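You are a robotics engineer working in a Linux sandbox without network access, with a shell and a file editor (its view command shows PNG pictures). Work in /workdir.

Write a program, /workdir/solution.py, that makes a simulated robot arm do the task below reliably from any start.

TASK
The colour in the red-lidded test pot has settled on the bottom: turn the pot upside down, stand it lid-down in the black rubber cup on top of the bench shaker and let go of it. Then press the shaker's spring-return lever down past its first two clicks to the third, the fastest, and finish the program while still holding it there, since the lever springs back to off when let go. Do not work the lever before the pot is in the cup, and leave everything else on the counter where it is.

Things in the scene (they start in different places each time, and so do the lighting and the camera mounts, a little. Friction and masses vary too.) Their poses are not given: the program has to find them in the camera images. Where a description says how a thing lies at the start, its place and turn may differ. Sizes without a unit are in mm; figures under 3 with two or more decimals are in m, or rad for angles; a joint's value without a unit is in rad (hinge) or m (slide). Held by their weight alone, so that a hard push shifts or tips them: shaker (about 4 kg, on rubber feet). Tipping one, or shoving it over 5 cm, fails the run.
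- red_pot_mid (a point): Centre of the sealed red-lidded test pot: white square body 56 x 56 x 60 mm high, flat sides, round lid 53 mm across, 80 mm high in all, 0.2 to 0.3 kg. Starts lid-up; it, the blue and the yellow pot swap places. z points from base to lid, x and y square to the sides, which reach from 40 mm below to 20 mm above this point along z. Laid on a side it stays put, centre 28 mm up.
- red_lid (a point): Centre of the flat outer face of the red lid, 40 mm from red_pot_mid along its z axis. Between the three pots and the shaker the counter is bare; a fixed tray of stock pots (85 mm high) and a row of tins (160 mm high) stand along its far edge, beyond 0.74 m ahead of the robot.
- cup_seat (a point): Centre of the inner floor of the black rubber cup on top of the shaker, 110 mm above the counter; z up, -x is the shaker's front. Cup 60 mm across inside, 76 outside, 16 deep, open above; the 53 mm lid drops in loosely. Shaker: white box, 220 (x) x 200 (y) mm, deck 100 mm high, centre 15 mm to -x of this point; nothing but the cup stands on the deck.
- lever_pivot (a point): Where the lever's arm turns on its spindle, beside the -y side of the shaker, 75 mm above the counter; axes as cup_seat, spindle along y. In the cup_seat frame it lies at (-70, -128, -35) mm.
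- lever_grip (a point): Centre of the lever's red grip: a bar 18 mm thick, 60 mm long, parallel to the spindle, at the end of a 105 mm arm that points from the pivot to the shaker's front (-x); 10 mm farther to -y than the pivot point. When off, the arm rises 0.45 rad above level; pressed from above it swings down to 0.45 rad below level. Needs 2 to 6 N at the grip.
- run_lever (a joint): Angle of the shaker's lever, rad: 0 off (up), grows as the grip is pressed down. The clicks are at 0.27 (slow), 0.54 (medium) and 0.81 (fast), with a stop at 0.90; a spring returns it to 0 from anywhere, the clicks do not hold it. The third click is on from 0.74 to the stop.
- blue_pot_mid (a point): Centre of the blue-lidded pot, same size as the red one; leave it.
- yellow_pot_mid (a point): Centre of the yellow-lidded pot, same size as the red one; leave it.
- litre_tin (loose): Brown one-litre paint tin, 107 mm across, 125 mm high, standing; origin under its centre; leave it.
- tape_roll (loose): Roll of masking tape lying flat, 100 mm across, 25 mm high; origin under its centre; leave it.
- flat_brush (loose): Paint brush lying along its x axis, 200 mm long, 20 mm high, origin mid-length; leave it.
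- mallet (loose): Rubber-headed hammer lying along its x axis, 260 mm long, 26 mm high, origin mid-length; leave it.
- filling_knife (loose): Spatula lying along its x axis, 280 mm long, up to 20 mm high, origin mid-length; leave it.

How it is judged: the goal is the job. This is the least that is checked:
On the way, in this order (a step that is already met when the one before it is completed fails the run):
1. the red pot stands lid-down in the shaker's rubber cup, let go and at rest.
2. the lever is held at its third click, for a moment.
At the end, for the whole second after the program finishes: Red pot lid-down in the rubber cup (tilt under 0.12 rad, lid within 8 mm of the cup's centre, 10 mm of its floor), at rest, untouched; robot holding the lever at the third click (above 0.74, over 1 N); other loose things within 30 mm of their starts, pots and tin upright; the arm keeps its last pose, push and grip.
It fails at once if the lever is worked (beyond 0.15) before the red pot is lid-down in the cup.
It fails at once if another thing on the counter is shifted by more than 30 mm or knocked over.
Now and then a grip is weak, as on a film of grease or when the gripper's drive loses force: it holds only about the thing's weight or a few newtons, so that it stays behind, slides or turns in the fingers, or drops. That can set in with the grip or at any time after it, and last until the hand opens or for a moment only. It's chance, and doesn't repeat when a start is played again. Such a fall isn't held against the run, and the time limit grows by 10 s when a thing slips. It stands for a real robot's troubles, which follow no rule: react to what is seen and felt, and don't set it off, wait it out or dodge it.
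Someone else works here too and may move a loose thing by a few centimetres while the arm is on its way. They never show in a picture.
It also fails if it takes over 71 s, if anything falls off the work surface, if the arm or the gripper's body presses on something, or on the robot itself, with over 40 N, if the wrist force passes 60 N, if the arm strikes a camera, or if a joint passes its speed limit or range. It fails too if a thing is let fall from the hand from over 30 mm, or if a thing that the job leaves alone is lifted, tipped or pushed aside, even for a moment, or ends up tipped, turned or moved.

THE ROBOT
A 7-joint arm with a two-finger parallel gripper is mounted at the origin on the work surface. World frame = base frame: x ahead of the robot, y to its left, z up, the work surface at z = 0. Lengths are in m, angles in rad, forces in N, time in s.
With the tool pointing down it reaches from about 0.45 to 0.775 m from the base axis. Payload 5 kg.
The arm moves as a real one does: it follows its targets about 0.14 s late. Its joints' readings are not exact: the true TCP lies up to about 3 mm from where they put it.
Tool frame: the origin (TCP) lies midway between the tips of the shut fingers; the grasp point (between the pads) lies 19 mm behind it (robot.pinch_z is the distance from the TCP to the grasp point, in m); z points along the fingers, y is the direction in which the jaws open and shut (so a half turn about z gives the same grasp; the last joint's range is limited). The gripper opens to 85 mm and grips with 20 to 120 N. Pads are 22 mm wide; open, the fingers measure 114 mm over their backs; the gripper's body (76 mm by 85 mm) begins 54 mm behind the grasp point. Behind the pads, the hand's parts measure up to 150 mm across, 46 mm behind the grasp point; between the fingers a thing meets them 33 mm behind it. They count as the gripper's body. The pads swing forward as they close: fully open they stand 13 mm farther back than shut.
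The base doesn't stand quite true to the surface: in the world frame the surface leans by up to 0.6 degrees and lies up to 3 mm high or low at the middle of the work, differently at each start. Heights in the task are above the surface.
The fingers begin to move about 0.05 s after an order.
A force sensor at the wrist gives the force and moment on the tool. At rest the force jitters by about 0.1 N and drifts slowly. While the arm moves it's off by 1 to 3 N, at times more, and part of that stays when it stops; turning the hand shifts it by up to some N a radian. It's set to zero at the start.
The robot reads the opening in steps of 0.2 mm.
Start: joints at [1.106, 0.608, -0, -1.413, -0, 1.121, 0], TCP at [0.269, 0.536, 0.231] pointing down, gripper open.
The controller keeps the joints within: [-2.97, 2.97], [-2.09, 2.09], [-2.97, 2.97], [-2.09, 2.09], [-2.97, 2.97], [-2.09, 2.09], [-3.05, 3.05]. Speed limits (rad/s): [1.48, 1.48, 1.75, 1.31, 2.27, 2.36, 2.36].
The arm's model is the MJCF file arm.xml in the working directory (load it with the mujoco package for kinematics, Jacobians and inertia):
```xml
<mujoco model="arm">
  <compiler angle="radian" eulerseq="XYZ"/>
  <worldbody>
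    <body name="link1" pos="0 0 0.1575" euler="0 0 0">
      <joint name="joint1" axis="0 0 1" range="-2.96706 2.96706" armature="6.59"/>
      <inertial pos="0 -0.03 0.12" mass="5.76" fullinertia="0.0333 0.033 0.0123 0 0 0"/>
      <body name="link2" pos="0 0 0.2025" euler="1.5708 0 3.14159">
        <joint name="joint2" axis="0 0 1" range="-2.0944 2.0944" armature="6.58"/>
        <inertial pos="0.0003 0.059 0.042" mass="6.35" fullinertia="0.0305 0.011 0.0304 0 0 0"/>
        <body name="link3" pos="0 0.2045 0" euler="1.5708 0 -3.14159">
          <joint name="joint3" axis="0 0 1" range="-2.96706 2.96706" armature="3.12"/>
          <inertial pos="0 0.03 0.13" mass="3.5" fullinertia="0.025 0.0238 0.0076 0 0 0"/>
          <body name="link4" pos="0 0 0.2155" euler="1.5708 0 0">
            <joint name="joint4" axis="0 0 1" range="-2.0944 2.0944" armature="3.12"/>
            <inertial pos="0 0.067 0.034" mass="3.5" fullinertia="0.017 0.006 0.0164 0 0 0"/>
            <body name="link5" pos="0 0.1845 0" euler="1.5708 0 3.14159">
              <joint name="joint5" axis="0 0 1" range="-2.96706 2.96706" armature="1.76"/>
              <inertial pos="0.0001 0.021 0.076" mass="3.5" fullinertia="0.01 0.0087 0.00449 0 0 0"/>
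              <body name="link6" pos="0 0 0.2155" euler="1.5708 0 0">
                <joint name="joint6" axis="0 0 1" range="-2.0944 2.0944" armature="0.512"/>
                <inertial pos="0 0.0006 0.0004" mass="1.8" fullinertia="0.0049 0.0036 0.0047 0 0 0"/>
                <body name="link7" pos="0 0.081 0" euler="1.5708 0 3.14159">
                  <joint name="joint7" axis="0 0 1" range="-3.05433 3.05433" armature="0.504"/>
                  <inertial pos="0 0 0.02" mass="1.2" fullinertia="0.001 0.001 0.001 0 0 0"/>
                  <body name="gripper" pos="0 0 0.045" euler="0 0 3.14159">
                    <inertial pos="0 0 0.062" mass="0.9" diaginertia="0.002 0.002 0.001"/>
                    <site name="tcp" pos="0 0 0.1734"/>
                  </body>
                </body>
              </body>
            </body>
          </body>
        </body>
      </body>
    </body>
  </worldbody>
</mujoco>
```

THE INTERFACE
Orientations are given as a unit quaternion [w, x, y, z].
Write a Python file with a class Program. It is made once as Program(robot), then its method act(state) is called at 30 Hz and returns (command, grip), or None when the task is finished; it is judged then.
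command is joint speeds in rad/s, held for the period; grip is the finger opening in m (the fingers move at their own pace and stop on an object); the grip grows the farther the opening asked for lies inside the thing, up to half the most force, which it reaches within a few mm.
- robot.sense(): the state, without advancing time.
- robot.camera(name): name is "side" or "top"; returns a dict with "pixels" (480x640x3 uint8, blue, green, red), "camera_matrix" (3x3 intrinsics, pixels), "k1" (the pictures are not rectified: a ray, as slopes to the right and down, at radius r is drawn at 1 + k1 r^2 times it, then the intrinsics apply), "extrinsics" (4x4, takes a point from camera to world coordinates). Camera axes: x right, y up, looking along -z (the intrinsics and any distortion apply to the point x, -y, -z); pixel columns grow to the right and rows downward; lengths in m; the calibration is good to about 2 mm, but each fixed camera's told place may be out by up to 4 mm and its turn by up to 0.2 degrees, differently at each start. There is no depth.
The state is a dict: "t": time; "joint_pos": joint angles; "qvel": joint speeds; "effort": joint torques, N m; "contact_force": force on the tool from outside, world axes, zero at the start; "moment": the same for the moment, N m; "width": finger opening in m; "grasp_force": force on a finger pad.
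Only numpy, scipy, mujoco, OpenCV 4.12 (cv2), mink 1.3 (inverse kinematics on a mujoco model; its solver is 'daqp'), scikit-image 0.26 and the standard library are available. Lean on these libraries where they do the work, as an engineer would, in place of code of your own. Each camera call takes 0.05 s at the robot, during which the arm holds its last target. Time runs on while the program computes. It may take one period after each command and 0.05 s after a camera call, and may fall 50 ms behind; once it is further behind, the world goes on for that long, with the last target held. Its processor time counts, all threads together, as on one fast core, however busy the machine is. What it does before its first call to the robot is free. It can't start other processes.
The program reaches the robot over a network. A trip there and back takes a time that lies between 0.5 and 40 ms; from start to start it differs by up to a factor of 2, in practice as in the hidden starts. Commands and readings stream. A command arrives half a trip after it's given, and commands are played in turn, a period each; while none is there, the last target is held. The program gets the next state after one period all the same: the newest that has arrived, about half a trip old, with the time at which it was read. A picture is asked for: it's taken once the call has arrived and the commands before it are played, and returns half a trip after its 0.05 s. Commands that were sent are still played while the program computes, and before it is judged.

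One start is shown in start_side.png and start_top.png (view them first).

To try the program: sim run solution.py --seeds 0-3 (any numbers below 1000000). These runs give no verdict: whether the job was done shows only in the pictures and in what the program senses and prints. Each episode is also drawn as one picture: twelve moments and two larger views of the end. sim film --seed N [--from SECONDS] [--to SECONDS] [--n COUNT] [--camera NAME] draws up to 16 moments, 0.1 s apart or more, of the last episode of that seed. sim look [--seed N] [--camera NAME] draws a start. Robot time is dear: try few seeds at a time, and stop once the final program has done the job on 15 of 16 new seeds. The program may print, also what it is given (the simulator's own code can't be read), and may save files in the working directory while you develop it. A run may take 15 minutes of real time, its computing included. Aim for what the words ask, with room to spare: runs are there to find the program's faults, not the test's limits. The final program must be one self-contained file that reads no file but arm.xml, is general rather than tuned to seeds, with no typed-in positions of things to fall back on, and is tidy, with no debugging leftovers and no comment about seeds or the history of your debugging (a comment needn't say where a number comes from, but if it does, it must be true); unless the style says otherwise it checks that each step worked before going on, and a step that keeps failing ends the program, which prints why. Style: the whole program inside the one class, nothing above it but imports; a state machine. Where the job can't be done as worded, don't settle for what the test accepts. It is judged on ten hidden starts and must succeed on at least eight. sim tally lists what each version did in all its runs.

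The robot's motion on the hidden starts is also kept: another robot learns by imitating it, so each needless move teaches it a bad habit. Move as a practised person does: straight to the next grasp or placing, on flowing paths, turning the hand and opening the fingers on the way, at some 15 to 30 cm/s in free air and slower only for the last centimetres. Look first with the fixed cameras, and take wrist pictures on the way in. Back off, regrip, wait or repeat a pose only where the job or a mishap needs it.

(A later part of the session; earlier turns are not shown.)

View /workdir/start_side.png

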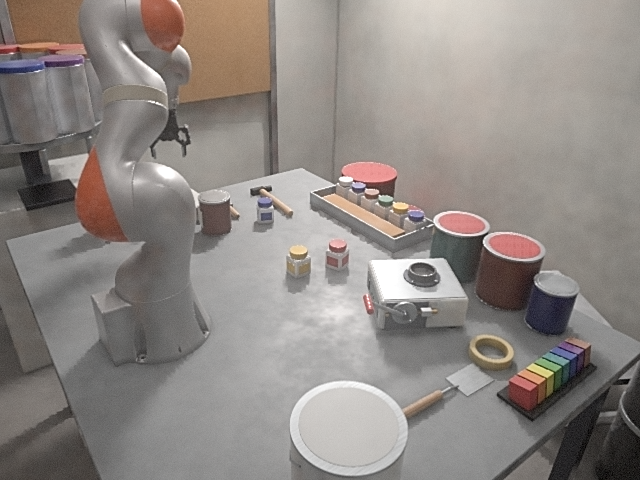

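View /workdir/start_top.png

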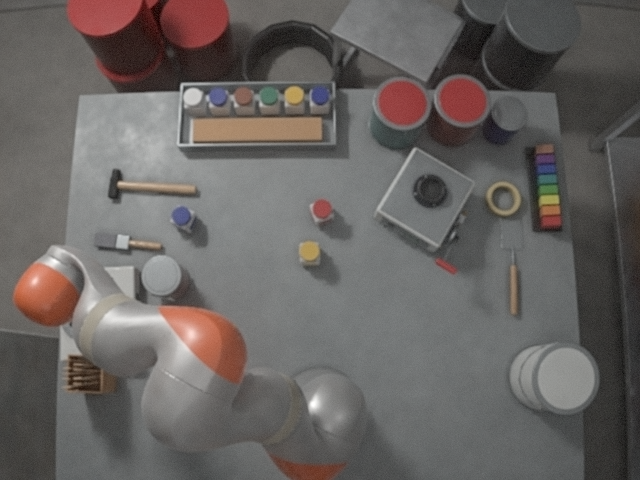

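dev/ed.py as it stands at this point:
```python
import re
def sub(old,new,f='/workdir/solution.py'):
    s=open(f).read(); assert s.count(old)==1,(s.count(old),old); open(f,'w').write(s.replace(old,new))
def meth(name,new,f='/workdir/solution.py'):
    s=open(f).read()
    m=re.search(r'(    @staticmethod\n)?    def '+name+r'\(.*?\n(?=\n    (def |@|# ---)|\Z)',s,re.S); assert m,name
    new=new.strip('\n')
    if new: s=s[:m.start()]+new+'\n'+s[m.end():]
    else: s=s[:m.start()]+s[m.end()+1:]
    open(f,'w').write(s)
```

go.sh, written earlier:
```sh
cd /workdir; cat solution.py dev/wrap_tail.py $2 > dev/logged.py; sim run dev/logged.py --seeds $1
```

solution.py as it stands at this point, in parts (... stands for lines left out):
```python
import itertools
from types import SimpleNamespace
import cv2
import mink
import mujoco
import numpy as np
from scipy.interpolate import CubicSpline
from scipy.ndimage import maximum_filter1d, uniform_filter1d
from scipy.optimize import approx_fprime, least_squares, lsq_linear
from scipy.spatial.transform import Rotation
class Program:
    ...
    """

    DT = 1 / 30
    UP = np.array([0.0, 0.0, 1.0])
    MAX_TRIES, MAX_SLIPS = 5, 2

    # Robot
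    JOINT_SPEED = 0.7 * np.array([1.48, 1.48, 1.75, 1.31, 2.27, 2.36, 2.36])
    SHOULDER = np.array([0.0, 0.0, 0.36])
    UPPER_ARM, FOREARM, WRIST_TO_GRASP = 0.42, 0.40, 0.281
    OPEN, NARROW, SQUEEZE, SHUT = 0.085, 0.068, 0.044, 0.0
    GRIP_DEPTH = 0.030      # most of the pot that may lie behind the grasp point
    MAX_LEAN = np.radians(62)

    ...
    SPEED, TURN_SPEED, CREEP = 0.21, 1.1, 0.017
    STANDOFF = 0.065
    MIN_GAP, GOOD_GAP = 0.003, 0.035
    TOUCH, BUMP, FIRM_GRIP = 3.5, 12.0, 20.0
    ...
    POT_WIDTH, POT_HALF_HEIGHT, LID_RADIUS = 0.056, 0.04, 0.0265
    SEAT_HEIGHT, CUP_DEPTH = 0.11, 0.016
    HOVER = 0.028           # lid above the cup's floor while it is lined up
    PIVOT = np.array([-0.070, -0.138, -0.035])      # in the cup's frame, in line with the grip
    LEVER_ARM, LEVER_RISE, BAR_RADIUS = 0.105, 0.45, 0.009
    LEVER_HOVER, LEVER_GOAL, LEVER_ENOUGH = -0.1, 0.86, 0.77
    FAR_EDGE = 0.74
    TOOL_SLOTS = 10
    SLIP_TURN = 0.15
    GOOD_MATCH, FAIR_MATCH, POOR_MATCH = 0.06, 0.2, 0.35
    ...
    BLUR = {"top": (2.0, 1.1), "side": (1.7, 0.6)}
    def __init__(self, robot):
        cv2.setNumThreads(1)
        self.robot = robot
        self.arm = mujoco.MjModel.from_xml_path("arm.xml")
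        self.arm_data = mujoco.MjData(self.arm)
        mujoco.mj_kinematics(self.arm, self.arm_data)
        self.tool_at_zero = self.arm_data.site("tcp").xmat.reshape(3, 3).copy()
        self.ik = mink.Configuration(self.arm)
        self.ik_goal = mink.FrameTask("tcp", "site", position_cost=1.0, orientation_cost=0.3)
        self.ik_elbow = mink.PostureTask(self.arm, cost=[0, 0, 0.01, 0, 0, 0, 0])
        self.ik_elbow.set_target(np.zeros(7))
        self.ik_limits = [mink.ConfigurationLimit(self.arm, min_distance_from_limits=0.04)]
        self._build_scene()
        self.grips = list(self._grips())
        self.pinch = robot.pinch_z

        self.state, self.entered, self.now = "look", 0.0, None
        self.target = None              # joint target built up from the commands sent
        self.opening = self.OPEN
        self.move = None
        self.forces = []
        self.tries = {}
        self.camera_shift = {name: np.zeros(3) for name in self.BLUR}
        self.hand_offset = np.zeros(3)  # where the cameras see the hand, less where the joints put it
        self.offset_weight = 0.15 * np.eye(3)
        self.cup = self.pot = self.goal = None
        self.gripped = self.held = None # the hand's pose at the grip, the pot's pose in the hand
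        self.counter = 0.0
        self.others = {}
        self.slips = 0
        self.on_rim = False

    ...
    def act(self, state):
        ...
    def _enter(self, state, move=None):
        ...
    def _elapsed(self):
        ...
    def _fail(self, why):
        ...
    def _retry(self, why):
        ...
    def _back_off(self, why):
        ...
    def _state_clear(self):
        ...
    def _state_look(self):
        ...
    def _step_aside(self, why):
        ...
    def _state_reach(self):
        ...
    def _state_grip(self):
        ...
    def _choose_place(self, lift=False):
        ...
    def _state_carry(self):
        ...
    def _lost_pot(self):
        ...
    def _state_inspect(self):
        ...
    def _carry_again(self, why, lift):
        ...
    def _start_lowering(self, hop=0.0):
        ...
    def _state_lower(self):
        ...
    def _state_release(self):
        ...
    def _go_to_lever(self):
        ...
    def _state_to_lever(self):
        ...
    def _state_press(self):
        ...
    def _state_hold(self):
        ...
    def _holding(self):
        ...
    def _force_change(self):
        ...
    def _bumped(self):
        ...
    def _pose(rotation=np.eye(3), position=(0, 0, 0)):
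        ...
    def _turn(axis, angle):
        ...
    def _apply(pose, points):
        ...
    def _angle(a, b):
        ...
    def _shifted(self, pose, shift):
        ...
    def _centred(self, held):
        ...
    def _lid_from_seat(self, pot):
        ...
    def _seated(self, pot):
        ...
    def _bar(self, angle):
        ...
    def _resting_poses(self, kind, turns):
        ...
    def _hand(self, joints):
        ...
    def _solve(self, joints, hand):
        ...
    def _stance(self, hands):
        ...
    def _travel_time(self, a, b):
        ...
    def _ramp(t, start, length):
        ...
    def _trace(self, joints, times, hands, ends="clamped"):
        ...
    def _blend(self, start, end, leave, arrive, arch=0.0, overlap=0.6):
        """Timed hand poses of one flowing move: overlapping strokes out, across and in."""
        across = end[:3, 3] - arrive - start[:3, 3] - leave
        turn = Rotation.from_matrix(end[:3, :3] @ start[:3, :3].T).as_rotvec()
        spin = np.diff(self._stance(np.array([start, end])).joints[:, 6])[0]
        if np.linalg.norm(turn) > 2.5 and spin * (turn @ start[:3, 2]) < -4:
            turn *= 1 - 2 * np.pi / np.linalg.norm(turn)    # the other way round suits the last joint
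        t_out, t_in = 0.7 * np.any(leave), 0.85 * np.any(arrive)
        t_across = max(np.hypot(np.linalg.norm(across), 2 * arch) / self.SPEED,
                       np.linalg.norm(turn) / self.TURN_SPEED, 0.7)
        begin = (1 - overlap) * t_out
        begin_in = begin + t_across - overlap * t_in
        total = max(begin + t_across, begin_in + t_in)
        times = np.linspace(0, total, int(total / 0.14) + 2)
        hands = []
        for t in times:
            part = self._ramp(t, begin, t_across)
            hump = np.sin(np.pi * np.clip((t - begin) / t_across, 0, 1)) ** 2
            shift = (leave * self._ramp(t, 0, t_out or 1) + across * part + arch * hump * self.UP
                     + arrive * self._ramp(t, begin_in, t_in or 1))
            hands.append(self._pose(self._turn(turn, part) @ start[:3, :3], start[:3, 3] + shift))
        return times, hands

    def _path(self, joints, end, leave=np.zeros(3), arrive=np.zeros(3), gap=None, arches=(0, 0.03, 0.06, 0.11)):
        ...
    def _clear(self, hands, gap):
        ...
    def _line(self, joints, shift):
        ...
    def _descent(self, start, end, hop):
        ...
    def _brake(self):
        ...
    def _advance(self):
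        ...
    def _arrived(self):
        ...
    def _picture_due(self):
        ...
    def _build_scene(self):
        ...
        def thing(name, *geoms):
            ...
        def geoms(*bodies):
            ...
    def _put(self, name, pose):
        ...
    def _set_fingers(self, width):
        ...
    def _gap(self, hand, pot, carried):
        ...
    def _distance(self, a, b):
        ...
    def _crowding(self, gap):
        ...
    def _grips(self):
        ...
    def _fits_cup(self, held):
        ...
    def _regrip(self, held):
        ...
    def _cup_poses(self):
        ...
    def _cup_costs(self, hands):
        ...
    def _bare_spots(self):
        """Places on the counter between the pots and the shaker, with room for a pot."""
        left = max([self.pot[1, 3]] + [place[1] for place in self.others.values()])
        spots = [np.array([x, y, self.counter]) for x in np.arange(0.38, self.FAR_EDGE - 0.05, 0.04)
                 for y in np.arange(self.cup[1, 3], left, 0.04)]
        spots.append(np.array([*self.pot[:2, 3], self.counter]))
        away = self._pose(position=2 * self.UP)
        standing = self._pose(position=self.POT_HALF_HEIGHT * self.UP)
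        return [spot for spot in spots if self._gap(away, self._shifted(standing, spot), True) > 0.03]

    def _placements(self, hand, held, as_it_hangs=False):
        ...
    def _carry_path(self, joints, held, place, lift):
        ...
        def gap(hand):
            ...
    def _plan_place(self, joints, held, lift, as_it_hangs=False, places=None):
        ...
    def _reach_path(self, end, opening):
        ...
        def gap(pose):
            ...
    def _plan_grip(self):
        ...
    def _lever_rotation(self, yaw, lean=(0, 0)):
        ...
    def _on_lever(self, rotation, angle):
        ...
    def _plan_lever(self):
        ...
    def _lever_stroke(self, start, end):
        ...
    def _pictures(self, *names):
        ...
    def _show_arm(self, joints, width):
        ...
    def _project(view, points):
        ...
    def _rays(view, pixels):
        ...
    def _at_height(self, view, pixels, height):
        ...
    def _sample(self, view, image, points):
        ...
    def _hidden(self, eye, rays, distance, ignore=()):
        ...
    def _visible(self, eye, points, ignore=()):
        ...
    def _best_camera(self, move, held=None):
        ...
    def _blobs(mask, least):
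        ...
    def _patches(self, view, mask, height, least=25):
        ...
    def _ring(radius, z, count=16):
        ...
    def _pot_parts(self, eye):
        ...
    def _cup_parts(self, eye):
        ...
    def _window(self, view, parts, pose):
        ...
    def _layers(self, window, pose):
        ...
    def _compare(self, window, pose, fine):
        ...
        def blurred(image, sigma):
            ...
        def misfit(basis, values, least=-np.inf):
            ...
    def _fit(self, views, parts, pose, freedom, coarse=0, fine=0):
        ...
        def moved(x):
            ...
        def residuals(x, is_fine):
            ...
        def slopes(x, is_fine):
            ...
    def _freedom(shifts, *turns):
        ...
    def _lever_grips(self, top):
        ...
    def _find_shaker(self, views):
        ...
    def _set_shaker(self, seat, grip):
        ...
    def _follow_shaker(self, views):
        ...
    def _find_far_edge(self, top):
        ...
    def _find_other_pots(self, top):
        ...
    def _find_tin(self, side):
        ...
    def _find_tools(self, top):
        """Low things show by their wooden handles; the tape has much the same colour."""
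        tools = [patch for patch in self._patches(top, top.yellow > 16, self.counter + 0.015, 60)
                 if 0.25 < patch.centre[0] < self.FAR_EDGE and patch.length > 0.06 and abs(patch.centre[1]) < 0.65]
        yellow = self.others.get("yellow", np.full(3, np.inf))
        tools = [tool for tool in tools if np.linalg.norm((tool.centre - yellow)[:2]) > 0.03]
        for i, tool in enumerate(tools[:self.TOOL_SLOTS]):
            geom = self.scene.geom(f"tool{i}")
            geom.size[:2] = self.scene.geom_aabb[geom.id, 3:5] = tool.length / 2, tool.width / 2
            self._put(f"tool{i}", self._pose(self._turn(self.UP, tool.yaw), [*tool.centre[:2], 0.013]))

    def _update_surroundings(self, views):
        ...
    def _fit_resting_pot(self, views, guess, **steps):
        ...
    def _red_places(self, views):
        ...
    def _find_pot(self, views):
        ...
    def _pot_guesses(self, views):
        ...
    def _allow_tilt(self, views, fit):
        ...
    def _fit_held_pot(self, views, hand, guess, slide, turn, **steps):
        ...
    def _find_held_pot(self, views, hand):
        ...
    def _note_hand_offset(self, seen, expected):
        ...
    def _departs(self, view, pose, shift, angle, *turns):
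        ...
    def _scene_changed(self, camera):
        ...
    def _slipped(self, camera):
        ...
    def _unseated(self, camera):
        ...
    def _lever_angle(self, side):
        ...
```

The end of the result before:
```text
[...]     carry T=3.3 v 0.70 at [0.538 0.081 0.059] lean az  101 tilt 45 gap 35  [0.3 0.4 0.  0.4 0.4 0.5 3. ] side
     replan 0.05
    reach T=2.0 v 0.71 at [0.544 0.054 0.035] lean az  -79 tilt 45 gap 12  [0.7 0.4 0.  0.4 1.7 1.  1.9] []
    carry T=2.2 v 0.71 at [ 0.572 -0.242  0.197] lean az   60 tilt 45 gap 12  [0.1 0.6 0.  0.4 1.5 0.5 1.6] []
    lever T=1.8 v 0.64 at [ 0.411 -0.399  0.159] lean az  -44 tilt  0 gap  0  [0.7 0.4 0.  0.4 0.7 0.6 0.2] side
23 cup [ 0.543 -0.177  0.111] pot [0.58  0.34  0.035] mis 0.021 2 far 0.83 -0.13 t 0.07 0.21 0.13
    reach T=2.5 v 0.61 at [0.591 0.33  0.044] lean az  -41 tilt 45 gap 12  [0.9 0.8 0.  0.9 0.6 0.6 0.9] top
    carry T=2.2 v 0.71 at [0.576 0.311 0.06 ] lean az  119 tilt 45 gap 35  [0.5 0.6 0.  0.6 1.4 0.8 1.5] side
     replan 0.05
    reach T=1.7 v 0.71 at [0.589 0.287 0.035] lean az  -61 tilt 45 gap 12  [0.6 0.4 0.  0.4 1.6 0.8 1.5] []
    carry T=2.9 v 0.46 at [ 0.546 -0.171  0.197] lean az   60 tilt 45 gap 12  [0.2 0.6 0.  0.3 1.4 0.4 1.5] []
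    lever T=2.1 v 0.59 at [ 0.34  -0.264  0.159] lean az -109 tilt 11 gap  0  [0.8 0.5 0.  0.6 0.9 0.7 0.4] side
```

```bash
cd /workdir; cat > dev/e13.py <<'E'
from ed import *
sub('''        left = max([self.pot[1, 3]] + [place[1] for place in self.others.values()])
''','''        last_pot = max([self.pot[1, 3]] + [place[1] for place in self.others.values()])
        left = min([last_pot] + [tool[1] - 0.05 for tool in self.tools if tool[1] > self.cup[1, 3] + 0.3])
''')
sub('''        spots.append(np.array([*self.pot[:2, 3], self.counter]))
''','')
sub('''        for i, tool in enumerate(tools[:self.TOOL_SLOTS]):''','''        self.tools = [tool.centre for tool in tools]
        for i, tool in enumerate(tools[:self.TOOL_SLOTS]):''')
sub('        self.others = {}\n','        self.others, self.tools, self.spots, self.eyes = {}, [], [], {}\n')
sub('''                       np.linalg.norm(turn) / self.TURN_SPEED, 0.7)''','''                       np.linalg.norm(turn @ start[:3, :3] * [1, 1, 0.7]) / self.TURN_SPEED, 0.7)''')
sub('JOINT_SPEED = 0.7 *','JOINT_SPEED = 0.72 *')
E
cd dev; python e13.py; cd ..; OMP_NUM_THREADS=1 python dev/offline.py | grep NO; source dev/f.sh
sed -i 's/s.w+=np.clip((st\[.grasp_force.\]-s.FORCE)\*6e-6,-2e-5,1.5e-4)/s.w+=np.clip((st["grasp_force"]-s.FORCE)*2e-6,-1e-4,1e-4)/; s/w=.0552/w=.0548/' dev/fault_t.py
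f 14 "'drop',True,.6,8,0"; f 17 "'weak',True,.05,999,3"; f 18 "'drop',True,.93,8,0"; f 19 "'rim',True,-1.2,0,0"; f 20 "'drop',False,.02,8,0"
```

```text
=== 'drop',True,.6,8,0
seed 14: ran (29.78 s, 4.94 s of it while the program computed)
  peaks (forces smoothed over 0.04 s; joint_speed as a share of its limit): {'wrist_N': 20.69, 'joint_speed': 0.72}
     0.00 look>reach cpu 0.43 pot [0.627 0.197 0.038] zz 1.00 off [0. 0. 0.]
     6.47 lower>release cpu 0.00 height 5.6 dF [ 0.3 -0.7  3.7]
     6.71 look>reach cpu 0.17 pot [0.622 0.21  0.027] zz 0.00 off [ 0.5  1.8 -4.4]
    10.84 FAULT
    11.0 s: the pot slipped out of the fingers
    11.01 carry>clear cpu 0.00 
    11.57 clear>look cpu 0.00 
    11.61 look>reach cpu 2.41 pot [0.596 0.104 0.025] zz -0.25 off [ 0.5  1.8 -4.4]
    14.7 s: something was moved
    14.68 reach>clear cpu 0.02 
    15.23 clear>look cpu 0.00 
    15.27 look>reach cpu 2.24 pot [0.524 0.082 0.026] zz 0.00 off [ 0.5  1.8 -4.4]
    21.62 inspect>lower cpu 0.09 
    23.55 lower>release cpu 0.00 height 1.7 dF [ 3.7 -3.2 17.4]
    23.75 release>to_lever cpu 0.02 
    Done: the pot is in the cup and the lever is held at 0.83 rad with 4.1 N.
    log 78cced
seed 14 drawn, picture: /workdir/pics/film_43_14.png
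=== 'weak',True,.05,999,3
seed 17: ran (20.09 s, 0.56 s of it while the program computed)
  peaks (forces smoothed over 0.04 s; joint_speed as a share of its limit): {'wrist_N': 21.41, 'joint_speed': 0.71}
     0.00 look>reach cpu 0.44 pot [0.431 0.355 0.042] zz 1.00 off [0. 0. 0.]
     5.99 lower>release cpu 0.00 height 5.8 dF [-2.6  1.7 17.9]
     6.22 look>reach cpu 0.16 pot [0.576 0.256 0.03 ] zz -0.00 off [-1.8  3.6 -4.4]
    8.57 FAULT
       force 12.9 width 55.9
       force 3.7 width 56.1
       force 3.1 width 56.1
       force 3.0 width 56.1
       force 3.0 width 56.1
       force 3.0 width 56.1
    11.81 inspect>lower cpu 0.10 
       force 3.0 width 56.1
       force 3.0 width 56.1
       force 3.0 width 56.1
       force 3.0 width 56.1
    13.95 lower>release cpu 0.00 height -0.6 dF [0.2 1.7 7.1]
    14.15 release>to_lever cpu 0.02 
    Done: the pot is in the cup and the lever is held at 0.78 rad with 3.7 N.
    log a98b00
seed 17 drawn, picture: /workdir/pics/film_44_17.png
=== 'drop',True,.93,8,0
seed 18: ran (34.3 s, 8.65 s of it while the program computed)
  peaks (forces smoothed over 0.04 s; joint_speed as a share of its limit): {'wrist_N': 22.68, 'joint_speed': 0.72}; upsets: ['red_pot was moved 35 mm at 1.7 s']
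     0.00 look>reach cpu 0.46 pot [0.438 0.274 0.043] zz 1.00 off [0. 0. 0.]
    2.1 s: something was moved
     2.02 reach>clear cpu 0.03 
     2.50 clear>look cpu 0.00 
     2.53 look>reach cpu 0.62 pot [0.462 0.28  0.05 ] zz 1.00 off [0. 0. 0.]
     7.56 lower>release cpu 0.00 height 2.6 dF [-2.5  1.9 18.3]
     7.79 look>reach cpu 0.15 pot [0.582 0.245 0.032] zz -0.00 off [1.6 0.8 1.8]
    12.74 FAULT
    12.9 s: the pot slipped out of the fingers
    12.91 carry>clear cpu 0.00 
    13.18 clear>look cpu 0.00 
    13.21 look>reach cpu 4.18 pot [ 0.608 -0.204  0.131] zz -0.93 off [1.6 0.8 1.8]
    19.3 s: the fingers did not close on the pot's sides
    19.33 grip>clear cpu 0.00 w 0.0441 f 0
    20.20 clear>look cpu 0.00 
    20.23 look>reach cpu 4.40 pot [ 0.569 -0.242  0.159] zz -0.94 off [1.6 0.8 1.8]
    26.74 inspect>lower cpu 0.12 
    28.62 lower>release cpu 0.00 height 0.9 dF [-0.3  2.3  7.4]
    28.82 release>to_lever cpu 0.02 
    Done: the pot is in the cup and the lever is held at 0.88 rad with 4.7 N.
    log aecc0c
seed 18 drawn, picture: /workdir/pics/film_45_18.png
=== 'rim',True,-1.2,0,0
seed 19: ran (23.25 s, 0.9 s of it while the program computed)
  peaks (forces smoothed over 0.04 s; joint_speed as a share of its limit): {'wrist_N': 21.26, 'joint_speed': 0.73}
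     0.00 look>reach cpu 0.52 pot [0.444 0.089 0.042] zz 1.00 off [0. 0. 0.]
     7.25 lower>release cpu 0.00 height 6.3 dF [-2.   1.6  9.3]
     7.48 look>reach cpu 0.16 pot [0.542 0.004 0.031] zz 0.00 off [ 1.7  2.6 -1.6]
    12.26 inspect>lower cpu 0.11 
    13.3 s: the lid caught on the cup's rim
    13.32 lower>inspect cpu 0.00 height 20.5 dF [-0.4  1.7 11.1]
    13.35 inspect>lower cpu 0.12 
    14.3 s: the lid caught on the cup's rim
    14.32 lower>inspect cpu 0.00 height 18.7 dF [-0.2  0.5  9.8]
    14.35 inspect>lower cpu 0.09 
    15.4 s: the lid caught on the cup's rim
    15.38 lower>inspect cpu 0.00 height 17.6 dF [-0.2  1.   8.6]
    15.48 inspect>lower cpu 0.11 
    17.48 lower>release cpu 0.00 height 1.4 dF [0.1 1.6 4.7]
    17.68 release>to_lever cpu 0.02 
    Done: the pot is in the cup and the lever is held at 0.80 rad with 5.1 N.
    log 066899
seed 19 drawn, picture: /workdir/pics/film_46_19.png
=== 'drop',False,.02,8,0
seed 20: ran (24.52 s, 1.15 s of it while the program computed)
  peaks (forces smoothed over 0.04 s; joint_speed as a share of its limit): {'wrist_N': 21.28, 'joint_speed': 0.73}; upsets: ['red_pot was moved 26 mm at 2.4 s']
     0.00 look>reach cpu 0.45 pot [ 0.613 -0.027  0.038] zz 1.00 off [0. 0. 0.]
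    3.1 s: something was moved
     3.08 reach>clear cpu 0.04 
     3.57 clear>look cpu 0.00 
     3.60 look>reach cpu 0.38 pot [ 0.592 -0.011  0.038] zz 1.00 off [0. 0. 0.]
    6.47 FAULT
    6.6 s: the pot slipped out of the fingers
     6.64 carry>clear cpu 0.00 
     7.04 clear>look cpu 0.00 
     7.08 look>reach cpu 0.32 pot [ 0.593 -0.013  0.037] zz 1.00 off [0. 0. 0.]
    11.91 lower>release cpu 0.00 height 6.2 dF [-0.9  2.1  5.8]
    12.14 look>reach cpu 0.16 pot [0.62  0.12  0.026] zz 0.00 off [ 1.5 -2.2 -5.9]
    16.83 inspect>lower cpu 0.10 
    18.74 lower>release cpu 0.00 height 1.0 dF [ 0.4  4.5 16.8]
    18.94 release>to_lever cpu 0.02 
    Done: the pot is in the cup and the lever is held at 0.83 rad with 4.2 N.
    log a5e2c3
seed 20 drawn, picture: /workdir/pics/film_47_20.png
```

```bash
cd /workdir && wc solution.py && sed -n 1,420p solution.py
```

```bash
cd /workdir && sed -n 420,800p solution.py
```

```bash
cd /workdir && sed -n 800,1200p solution.py; cat dev/ed.py dev/go.sh dev/wrap_tail.py dev/f.sh
```

```text
 1373  7934 73546 solution.py
import itertools
from types import SimpleNamespace

import cv2
import mink
import mujoco
import numpy as np
from scipy.interpolate import CubicSpline
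from scipy.ndimage import maximum_filter1d, uniform_filter1d
from scipy.optimize import approx_fprime, least_squares, lsq_linear
from scipy.spatial.transform import Rotation


class Program:
    """Stands the red pot lid-down in the shaker's cup, then holds the lever at its third click.

    The hand cannot lie level so near the counter, so the pot is turned in two quarter turns:
    a leaning grip lays it on its side, the open hand swings over to its base end, and a second
    leaning grip stands it in the cup. Each grip is planned from where the pot is seen, so a pot
    that was moved, slipped or fell is dealt with by the same states:

        look -> reach -> grip -> carry -> (align) -> lower -> release -> look ...
        ... release -> to_lever -> press -> hold -> done

    Poses are 4x4 matrices; the hand's pose is that of the grasp point.
    """

    DT = 1 / 30
    UP = np.array([0.0, 0.0, 1.0])
    MAX_TRIES, MAX_SLIPS = 5, 2

    # Robot
    JOINT_SPEED = 0.72 * np.array([1.48, 1.48, 1.75, 1.31, 2.27, 2.36, 2.36])
    SHOULDER = np.array([0.0, 0.0, 0.36])
    UPPER_ARM, FOREARM, WRIST_TO_GRASP = 0.42, 0.40, 0.281
    OPEN, NARROW, SQUEEZE, SHUT = 0.085, 0.068, 0.044, 0.0
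    GRIP_DEPTH = 0.030      # most of the pot that may lie behind the grasp point
    MAX_LEAN = np.radians(62)

    # Motion: mean speeds, distances and forces
    SPEED, TURN_SPEED, CREEP = 0.21, 1.1, 0.017
    STANDOFF = 0.065
    MIN_GAP, GOOD_GAP = 0.003, 0.035
    TOUCH, BUMP, FIRM_GRIP = 3.5, 12.0, 20.0

    # Things
    POT_WIDTH, POT_HALF_HEIGHT, LID_RADIUS = 0.056, 0.04, 0.0265
    SEAT_HEIGHT, CUP_DEPTH = 0.11, 0.016
    HOVER = 0.028           # lid above the cup's floor while it is lined up
    PIVOT = np.array([-0.070, -0.138, -0.035])      # in the cup's frame, in line with the grip
    LEVER_ARM, LEVER_RISE, BAR_RADIUS = 0.105, 0.45, 0.009
    LEVER_HOVER, LEVER_GOAL, LEVER_ENOUGH = -0.1, 0.86, 0.77
    FAR_EDGE = 0.74
    TOOL_SLOTS = 10

    SLIP_TURN = 0.15
    GOOD_MATCH, FAIR_MATCH, POOR_MATCH = 0.06, 0.2, 0.35

    # Blur of each camera's pictures in pixels: colour, brightness
    BLUR = {"top": (2.0, 1.1), "side": (1.7, 0.6)}

    def __init__(self, robot):
        cv2.setNumThreads(1)
        self.robot = robot
        self.arm = mujoco.MjModel.from_xml_path("arm.xml")
        self.arm_data = mujoco.MjData(self.arm)
        mujoco.mj_kinematics(self.arm, self.arm_data)
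        self.tool_at_zero = self.arm_data.site("tcp").xmat.reshape(3, 3).copy()
        self.ik = mink.Configuration(self.arm)
        self.ik_goal = mink.FrameTask("tcp", "site", position_cost=1.0, orientation_cost=0.3)
        self.ik_elbow = mink.PostureTask(self.arm, cost=[0, 0, 0.01, 0, 0, 0, 0])
        self.ik_elbow.set_target(np.zeros(7))
        self.ik_limits = [mink.ConfigurationLimit(self.arm, min_distance_from_limits=0.04)]
        self._build_scene()
        self.grips = list(self._grips())
        self.pinch = robot.pinch_z

        self.state, self.entered, self.now = "look", 0.0, None
        self.target = None              # joint target built up from the commands sent
        self.opening = self.OPEN
        self.move = None
        self.forces = []
        self.tries = {}
        self.camera_shift = {name: np.zeros(3) for name in self.BLUR}
        self.hand_offset = np.zeros(3)  # where the cameras see the hand, less where the joints put it
        self.offset_weight = 0.15 * np.eye(3)
        self.cup = self.pot = self.goal = None
        self.gripped = self.held = None # the hand's pose at the grip, the pot's pose in the hand
        self.counter = 0.0
        self.others, self.tools, self.spots, self.eyes = {}, [], [], {}
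        self.slips = 0
        self.on_rim = False

    # ------------------------------------------------------------------ state machine

    def act(self, state):
        self.now = state
        if self.target is None:
            self.target = np.array(state["joint_pos"])
        self.forces = self.forces[-11:] + [np.array(state["contact_force"])]
        wanted = getattr(self, "_state_" + self.state)()
        if self.state in ("done", "failed"):
            return None
        speed = np.zeros(7) if wanted is None else (wanted - self.target) / self.DT
        speed /= max(1.0, np.max(np.abs(speed) / (1.2 * self.JOINT_SPEED)))
        self.target = self.target + speed * self.DT
        return speed, self.opening

    def _enter(self, state, move=None):
        """Switch state; with a move, start it and return its first joint target."""
        self.state, self.entered, self.move = state, self.now["t"], move
        return self._advance()

    def _elapsed(self):
        return self.now["t"] - self.entered

    def _fail(self, why):
        print(f"Giving up at {self.now['t']:.1f} s: {why}")
        self.state = "failed"

    def _retry(self, why):
        """Count a mishap; False, ending the program, once it has happened too often."""
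        self.tries[why] = self.tries.get(why, 0) + 1
        print(f"{self.now['t']:.1f} s: {why}")
        if self.tries[why] >= self.MAX_TRIES:
            self._fail(f"{why}, {self.MAX_TRIES} times")
        return self.state != "failed"

    def _back_off(self, why):
        """Open the hand and draw it back, to look again from there."""
        if not self._retry(why):
            return None
        joints = np.array(self.now["joint_pos"])
        self.held, self.opening = None, self.OPEN
        return self._enter("clear", self._line(joints, -self.STANDOFF * self._hand(joints)[:3, 2]))

    def _state_clear(self):
        """Finish a move that makes way, then look."""
        return self._enter("look") if self._arrived() else self._advance()

    def _state_look(self):
        """Find everything, then set off for the next grip, or for the lever."""
        views = self._pictures("top", "side")
        if self.cup is None:
            if not self._find_shaker(views):
                self._retry("the shaker is not to be seen")
                return None
            self._find_far_edge(views[0])
        self._update_surroundings(views)
        if len(self.others) < 2:
            return self._step_aside("the blue or the yellow pot is not to be seen")
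        pot = self._find_pot(views)
        if pot is None:
            return self._step_aside("the red pot is not to be seen")
        if self.held is not None:
            self._note_hand_offset(pot, self.pot)
        self.pot, self.held = pot, None
        if self._seated(pot):
            return self._go_to_lever()
        move = self._plan_grip()
        if move is None:
            return self._step_aside("no clear way to grip the pot")
        self.opening = move.opening
        return self._enter("reach", move)

    def _step_aside(self, why):
        """Raise the hand out of the cameras' way, and after that swing it to the side."""
        if not self._retry(why):
            return None
        hand = self._hand(self.target)
        if hand[2, 3] < 0.2:
            end = self._shifted(hand, (0.24 - hand[2, 3]) * self.UP)
            move = self._path(self.target, end, leave=-self.STANDOFF * hand[:3, 2])
        else:
            swing = self._pose(self._turn(self.UP, 0.45 if self.target[0] < 0.5 else -0.45))
            move = self._path(self.target, swing @ hand)
        self.held = None
        return self._enter("clear", move)

    def _state_reach(self):
        if self._bumped():
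            return self._back_off("the hand met something on its way to the pot")
        camera = self._picture_due()
        if camera and self._scene_changed(camera) and self._retry("something was moved"):
            return self._enter("clear", self._brake())
        return self._enter("grip") if self.move.t >= self.move.duration else self._advance()

    def _state_grip(self):
        """Close the fingers; while they move, look round and plan the carry."""
        if self.opening != self.SQUEEZE:
            self.opening, self.goal, self.slips = self.SQUEEZE, None, 0
            return None
        if self.goal is None:
            self._update_surroundings(self._pictures("top"))
            self.gripped = self._hand(self.target)
            self.held = self._centred(np.linalg.inv(self.gripped) @ self.pot)
            self._choose_place(lift=True)
            return None
        if self._holding() and self.now["grasp_force"] > self.FIRM_GRIP:
            return self._enter("carry", self.goal.move)
        if self._elapsed() < 1.0:
            return None
        if not self._holding():
            return self._back_off("the fingers did not close on the pot's sides")
        if self._retry("the grip feels weak"):
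            self.held, self.opening = None, self.OPEN
            self._enter("clear")
        return None

    def _choose_place(self, lift=False):
        """Plan the next placing. A pot that keeps slipping is put down as it hangs, to be gripped afresh."""
        self.goal = ((self.slips < self.MAX_SLIPS and self._plan_place(self.target, self.held, lift))
                     or self._plan_place(self.target, self.held, lift, as_it_hangs=True))
        if self.goal is None:
            self._fail("there is nowhere to put the pot down")
        return self.goal is not None

    def _state_carry(self):
        if not self._holding():
            return self._lost_pot()
        landing = not self.goal.in_cup and self.move.t > self.move.duration - 0.3
        if landing and self._force_change()[2] > 2 * self.TOUCH:
            self._enter("release")
            return np.array(self.now["joint_pos"])
        if self._bumped():
            return self._enter("inspect", self._line(np.array(self.now["joint_pos"]), 0.01 * self.UP))
        camera = self._picture_due()
        if camera and self._slipped(camera):
            return self._enter("inspect", self._brake())
        if self.move.t < self.move.duration:
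            return self._advance()
        return self._enter("inspect") if self.goal.in_cup else self._start_lowering()

    def _lost_pot(self):
        if self._retry("the pot slipped out of the fingers"):
            self.held, self.opening = None, self.OPEN
            return self._enter("clear", self._brake())

    def _state_inspect(self):
        """With the arm at rest, see how the pot lies in the hand; over the cup, line it up."""
        if not self._holding():
            return self._lost_pot()
        if not self._arrived():
            return self._advance()
        views = self._pictures("top", "side")
        self._update_surroundings(views)
        hand = self._hand(self.now["joint_pos"])
        expected, pot = hand @ self.held, self._find_held_pot(views, hand)
        on_rim, self.on_rim = self.on_rim, False
        if pot is None and self.now["grasp_force"] < 0.3:
            return self._lost_pot()
        if pot is None:
            self.slips = self.MAX_SLIPS
            return self._carry_again("the pot cannot be made out in the hand", on_rim)
        turned = self._angle(pot, expected) >= self.SLIP_TURN
        if on_rim and not turned:
            # Touch gives the lid's height, and so its place along the side camera's line of sight.
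            ray = pot[:3, 3] - self.eyes["side"]
            rise = np.clip(self.CUP_DEPTH - self._lid_from_seat(pot)[2], -0.007, 0.007)
            pot = self._shifted(pot, ray * rise / ray[2])
        self._note_hand_offset(pot, expected)
        self.held = np.linalg.inv(self._hand(self.now["joint_pos"])) @ pot
        lid = self._lid_from_seat(pot)
        if self.goal.in_cup and not turned and np.hypot(*lid[:2]) < 0.012 and lid[2] < 2 * self.HOVER:
            return self._start_lowering(hop=0.005 * (lid[2] < self.CUP_DEPTH + 0.004))
        self.slips += turned
        return self._carry_again("the pot is not where it should be", on_rim)

    def _carry_again(self, why, lift):
        if self._retry(why) and self._choose_place(lift):
            return self._enter("carry", self.goal.move)
        return None

    def _start_lowering(self, hop=0.0):
        hand = self._hand(self.target)
        pot = hand @ self.held
        if self.goal.in_cup:
            axis = np.cross(pot[:3, 2], -self.UP)
            pot = self._pose(Rotation.from_rotvec(axis).as_matrix() @ pot[:3, :3],
                             self.cup[:3, 3] + self.POT_HALF_HEIGHT * self.UP)
        else:
            pot = self.goal.pot
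        self.goal.hand = pot @ np.linalg.inv(self.held)
        return self._enter("lower", self._descent(hand, self.goal.hand, hop))

    def _state_lower(self):
        if not self._holding():
            return self._lost_pot()
        touched = self.move.t > self.move.wait and self._force_change()[2] > self.TOUCH
        if not touched and not self._arrived():
            return self._advance()
        joints = np.array(self.now["joint_pos"])
        hand = self._hand(joints)
        if self.goal.in_cup and hand[2, 3] - self.goal.hand[2, 3] > self.CUP_DEPTH / 2:
            self.on_rim = True
            if self._retry("the lid caught on the cup's rim"):
                self._enter("inspect")
        else:
            self._enter("release")
        return joints

    def _state_release(self):
        self.opening = self.OPEN
        if self.now["width"] < self.POT_WIDTH + 0.012:
            if self._elapsed() > 2.0:
                self._fail("the fingers do not open")
            return None
        self.pot = self._hand(self.target) @ self.held
        if not self.goal.in_cup:
            return self._enter("look")
        self.held = None
        return self._go_to_lever()

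    def _go_to_lever(self):
        move = self._plan_lever()
        if move is None:
            return self._step_aside("no clear way to the lever")
        return self._enter("to_lever", move)

    def _state_to_lever(self):
        if self._bumped():
            return self._back_off("the hand met something on its way to the lever")
        camera = self._picture_due()
        if camera and self._unseated(camera):
            if self._retry("the pot is not standing in the cup"):
                return self._enter("clear", self._brake())
            return None
        if self.move.t > self.move.free:
            self.opening = self.SHUT
        if self.move.t < self.move.duration:
            return self._advance()
        self.unloaded, self.lever_goal = self.forces[-1], self.LEVER_GOAL
        return self._enter("press", self._lever_stroke(self.LEVER_HOVER, self.lever_goal))

    def _state_press(self):
        near_stop = self.move.t > self.move.duration - 0.5
        if (self.forces[-1] - self.unloaded)[2] > (1 if near_stop else 2) * self.BUMP:
            self._enter("hold")
            return np.array(self.now["joint_pos"])
        return self._enter("hold") if self._arrived() else self._advance()

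    def _state_hold(self):
        """Check by sight and by feel that the lever is down, and finish holding it."""
        if self._elapsed() < 0.3:
            return None
        angle = self._lever_angle(self._pictures("side")[0])
        push = (np.mean(self.forces[-5:], axis=0) - self.unloaded)[2]
        if angle >= self.LEVER_ENOUGH and push > 1.0:
            print(f"Done: the pot is in the cup and the lever is held at {angle:.2f} rad with {push:.1f} N.")
            return self._enter("done")
        if angle < 0.5:
            return self._back_off("the lever slipped from under the fingers")
        if self._retry("the lever is short of its third click"):
            start, self.lever_goal = self.lever_goal, self.lever_goal + 0.04
            return self._enter("press", self._lever_stroke(start, self.lever_goal))

    # ------------------------------------------------------------------ feeling

    def _holding(self):
        return abs(self.now["width"] - self.POT_WIDTH) < 0.006

    def _force_change(self):
        """The wrist force against its level a third of a second ago, which takes out the drift."""
        return self.forces[-1] - np.mean(self.forces[:3], axis=0)

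    def _bumped(self):
        growing = np.linalg.norm(self.forces[-1]) > np.linalg.norm(self.forces, axis=1)[:-1].max(initial=0)
        return growing and np.linalg.norm(self._force_change()) > self.BUMP and self.move.t > 0.2

    # ------------------------------------------------------------------ geometry

    @staticmethod
    def _pose(rotation=np.eye(3), position=(0, 0, 0)):
        pose = np.eye(4)
        pose[:3, :3], pose[:3, 3] = rotation, position
        return pose

    @staticmethod
    def _turn(axis, angle):
        return cv2.Rodrigues(np.asarray(axis, float) * angle)[0]

    @staticmethod
    def _apply(pose, points):
        return points @ pose[:3, :3].T + pose[:3, 3]

    @staticmethod
    def _angle(a, b):
        return np.arccos(np.clip((np.sum(a[:3, :3] * b[:3, :3]) - 1) / 2, -1, 1))

    def _shifted(self, pose, shift):
        return self._pose(pose[:3, :3], pose[:3, 3] + shift)

    def _centred(self, held):
        """A pot's pose in the hand once the jaws have squared and centred it."""
        sides = held[:3, :2]
        side = sides[:, np.argmax(np.abs(sides[1]))]
        square = self._turn(np.cross(side, [0, np.sign(side[1]), 0]), 1.0)
        return self._pose(square @ held[:3, :3], held[:3, 3] * [1, 0, 1])

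    def _lid_from_seat(self, pot):
        return pot[:3, 3] + self.POT_HALF_HEIGHT * pot[:3, 2] - self.cup[:3, 3]

    def _seated(self, pot):
        lid = self._lid_from_seat(pot)
        return pot[2, 2] < -np.cos(0.15) and np.hypot(*lid[:2]) < 0.01 and abs(lid[2]) < 0.008

    def _bar(self, angle):
        """Centre of the lever's grip, in the cup's frame."""
        rise = self.LEVER_RISE - angle
        return self.PIVOT + self.LEVER_ARM * np.array([-np.cos(rise), 0, np.sin(rise)])

    def _resting_poses(self, kind, turns):
        """Poses at the origin of a pot that is "upright", "inverted" or "lying"."""
        tip, span = {"upright": (0, np.pi / 2), "inverted": (np.pi, np.pi / 2),
                     "lying": (np.pi / 2, 2 * np.pi)}[kind]
        height = self.POT_WIDTH / 2 if kind == "lying" else self.POT_HALF_HEIGHT
        return [self._pose(self._turn(self.UP, yaw) @ self._turn([0, 1, 0], tip), height * self.UP)
                for yaw in np.linspace(0, span, turns, endpoint=False)]

    # ------------------------------------------------------------------ kinematics and moves
```

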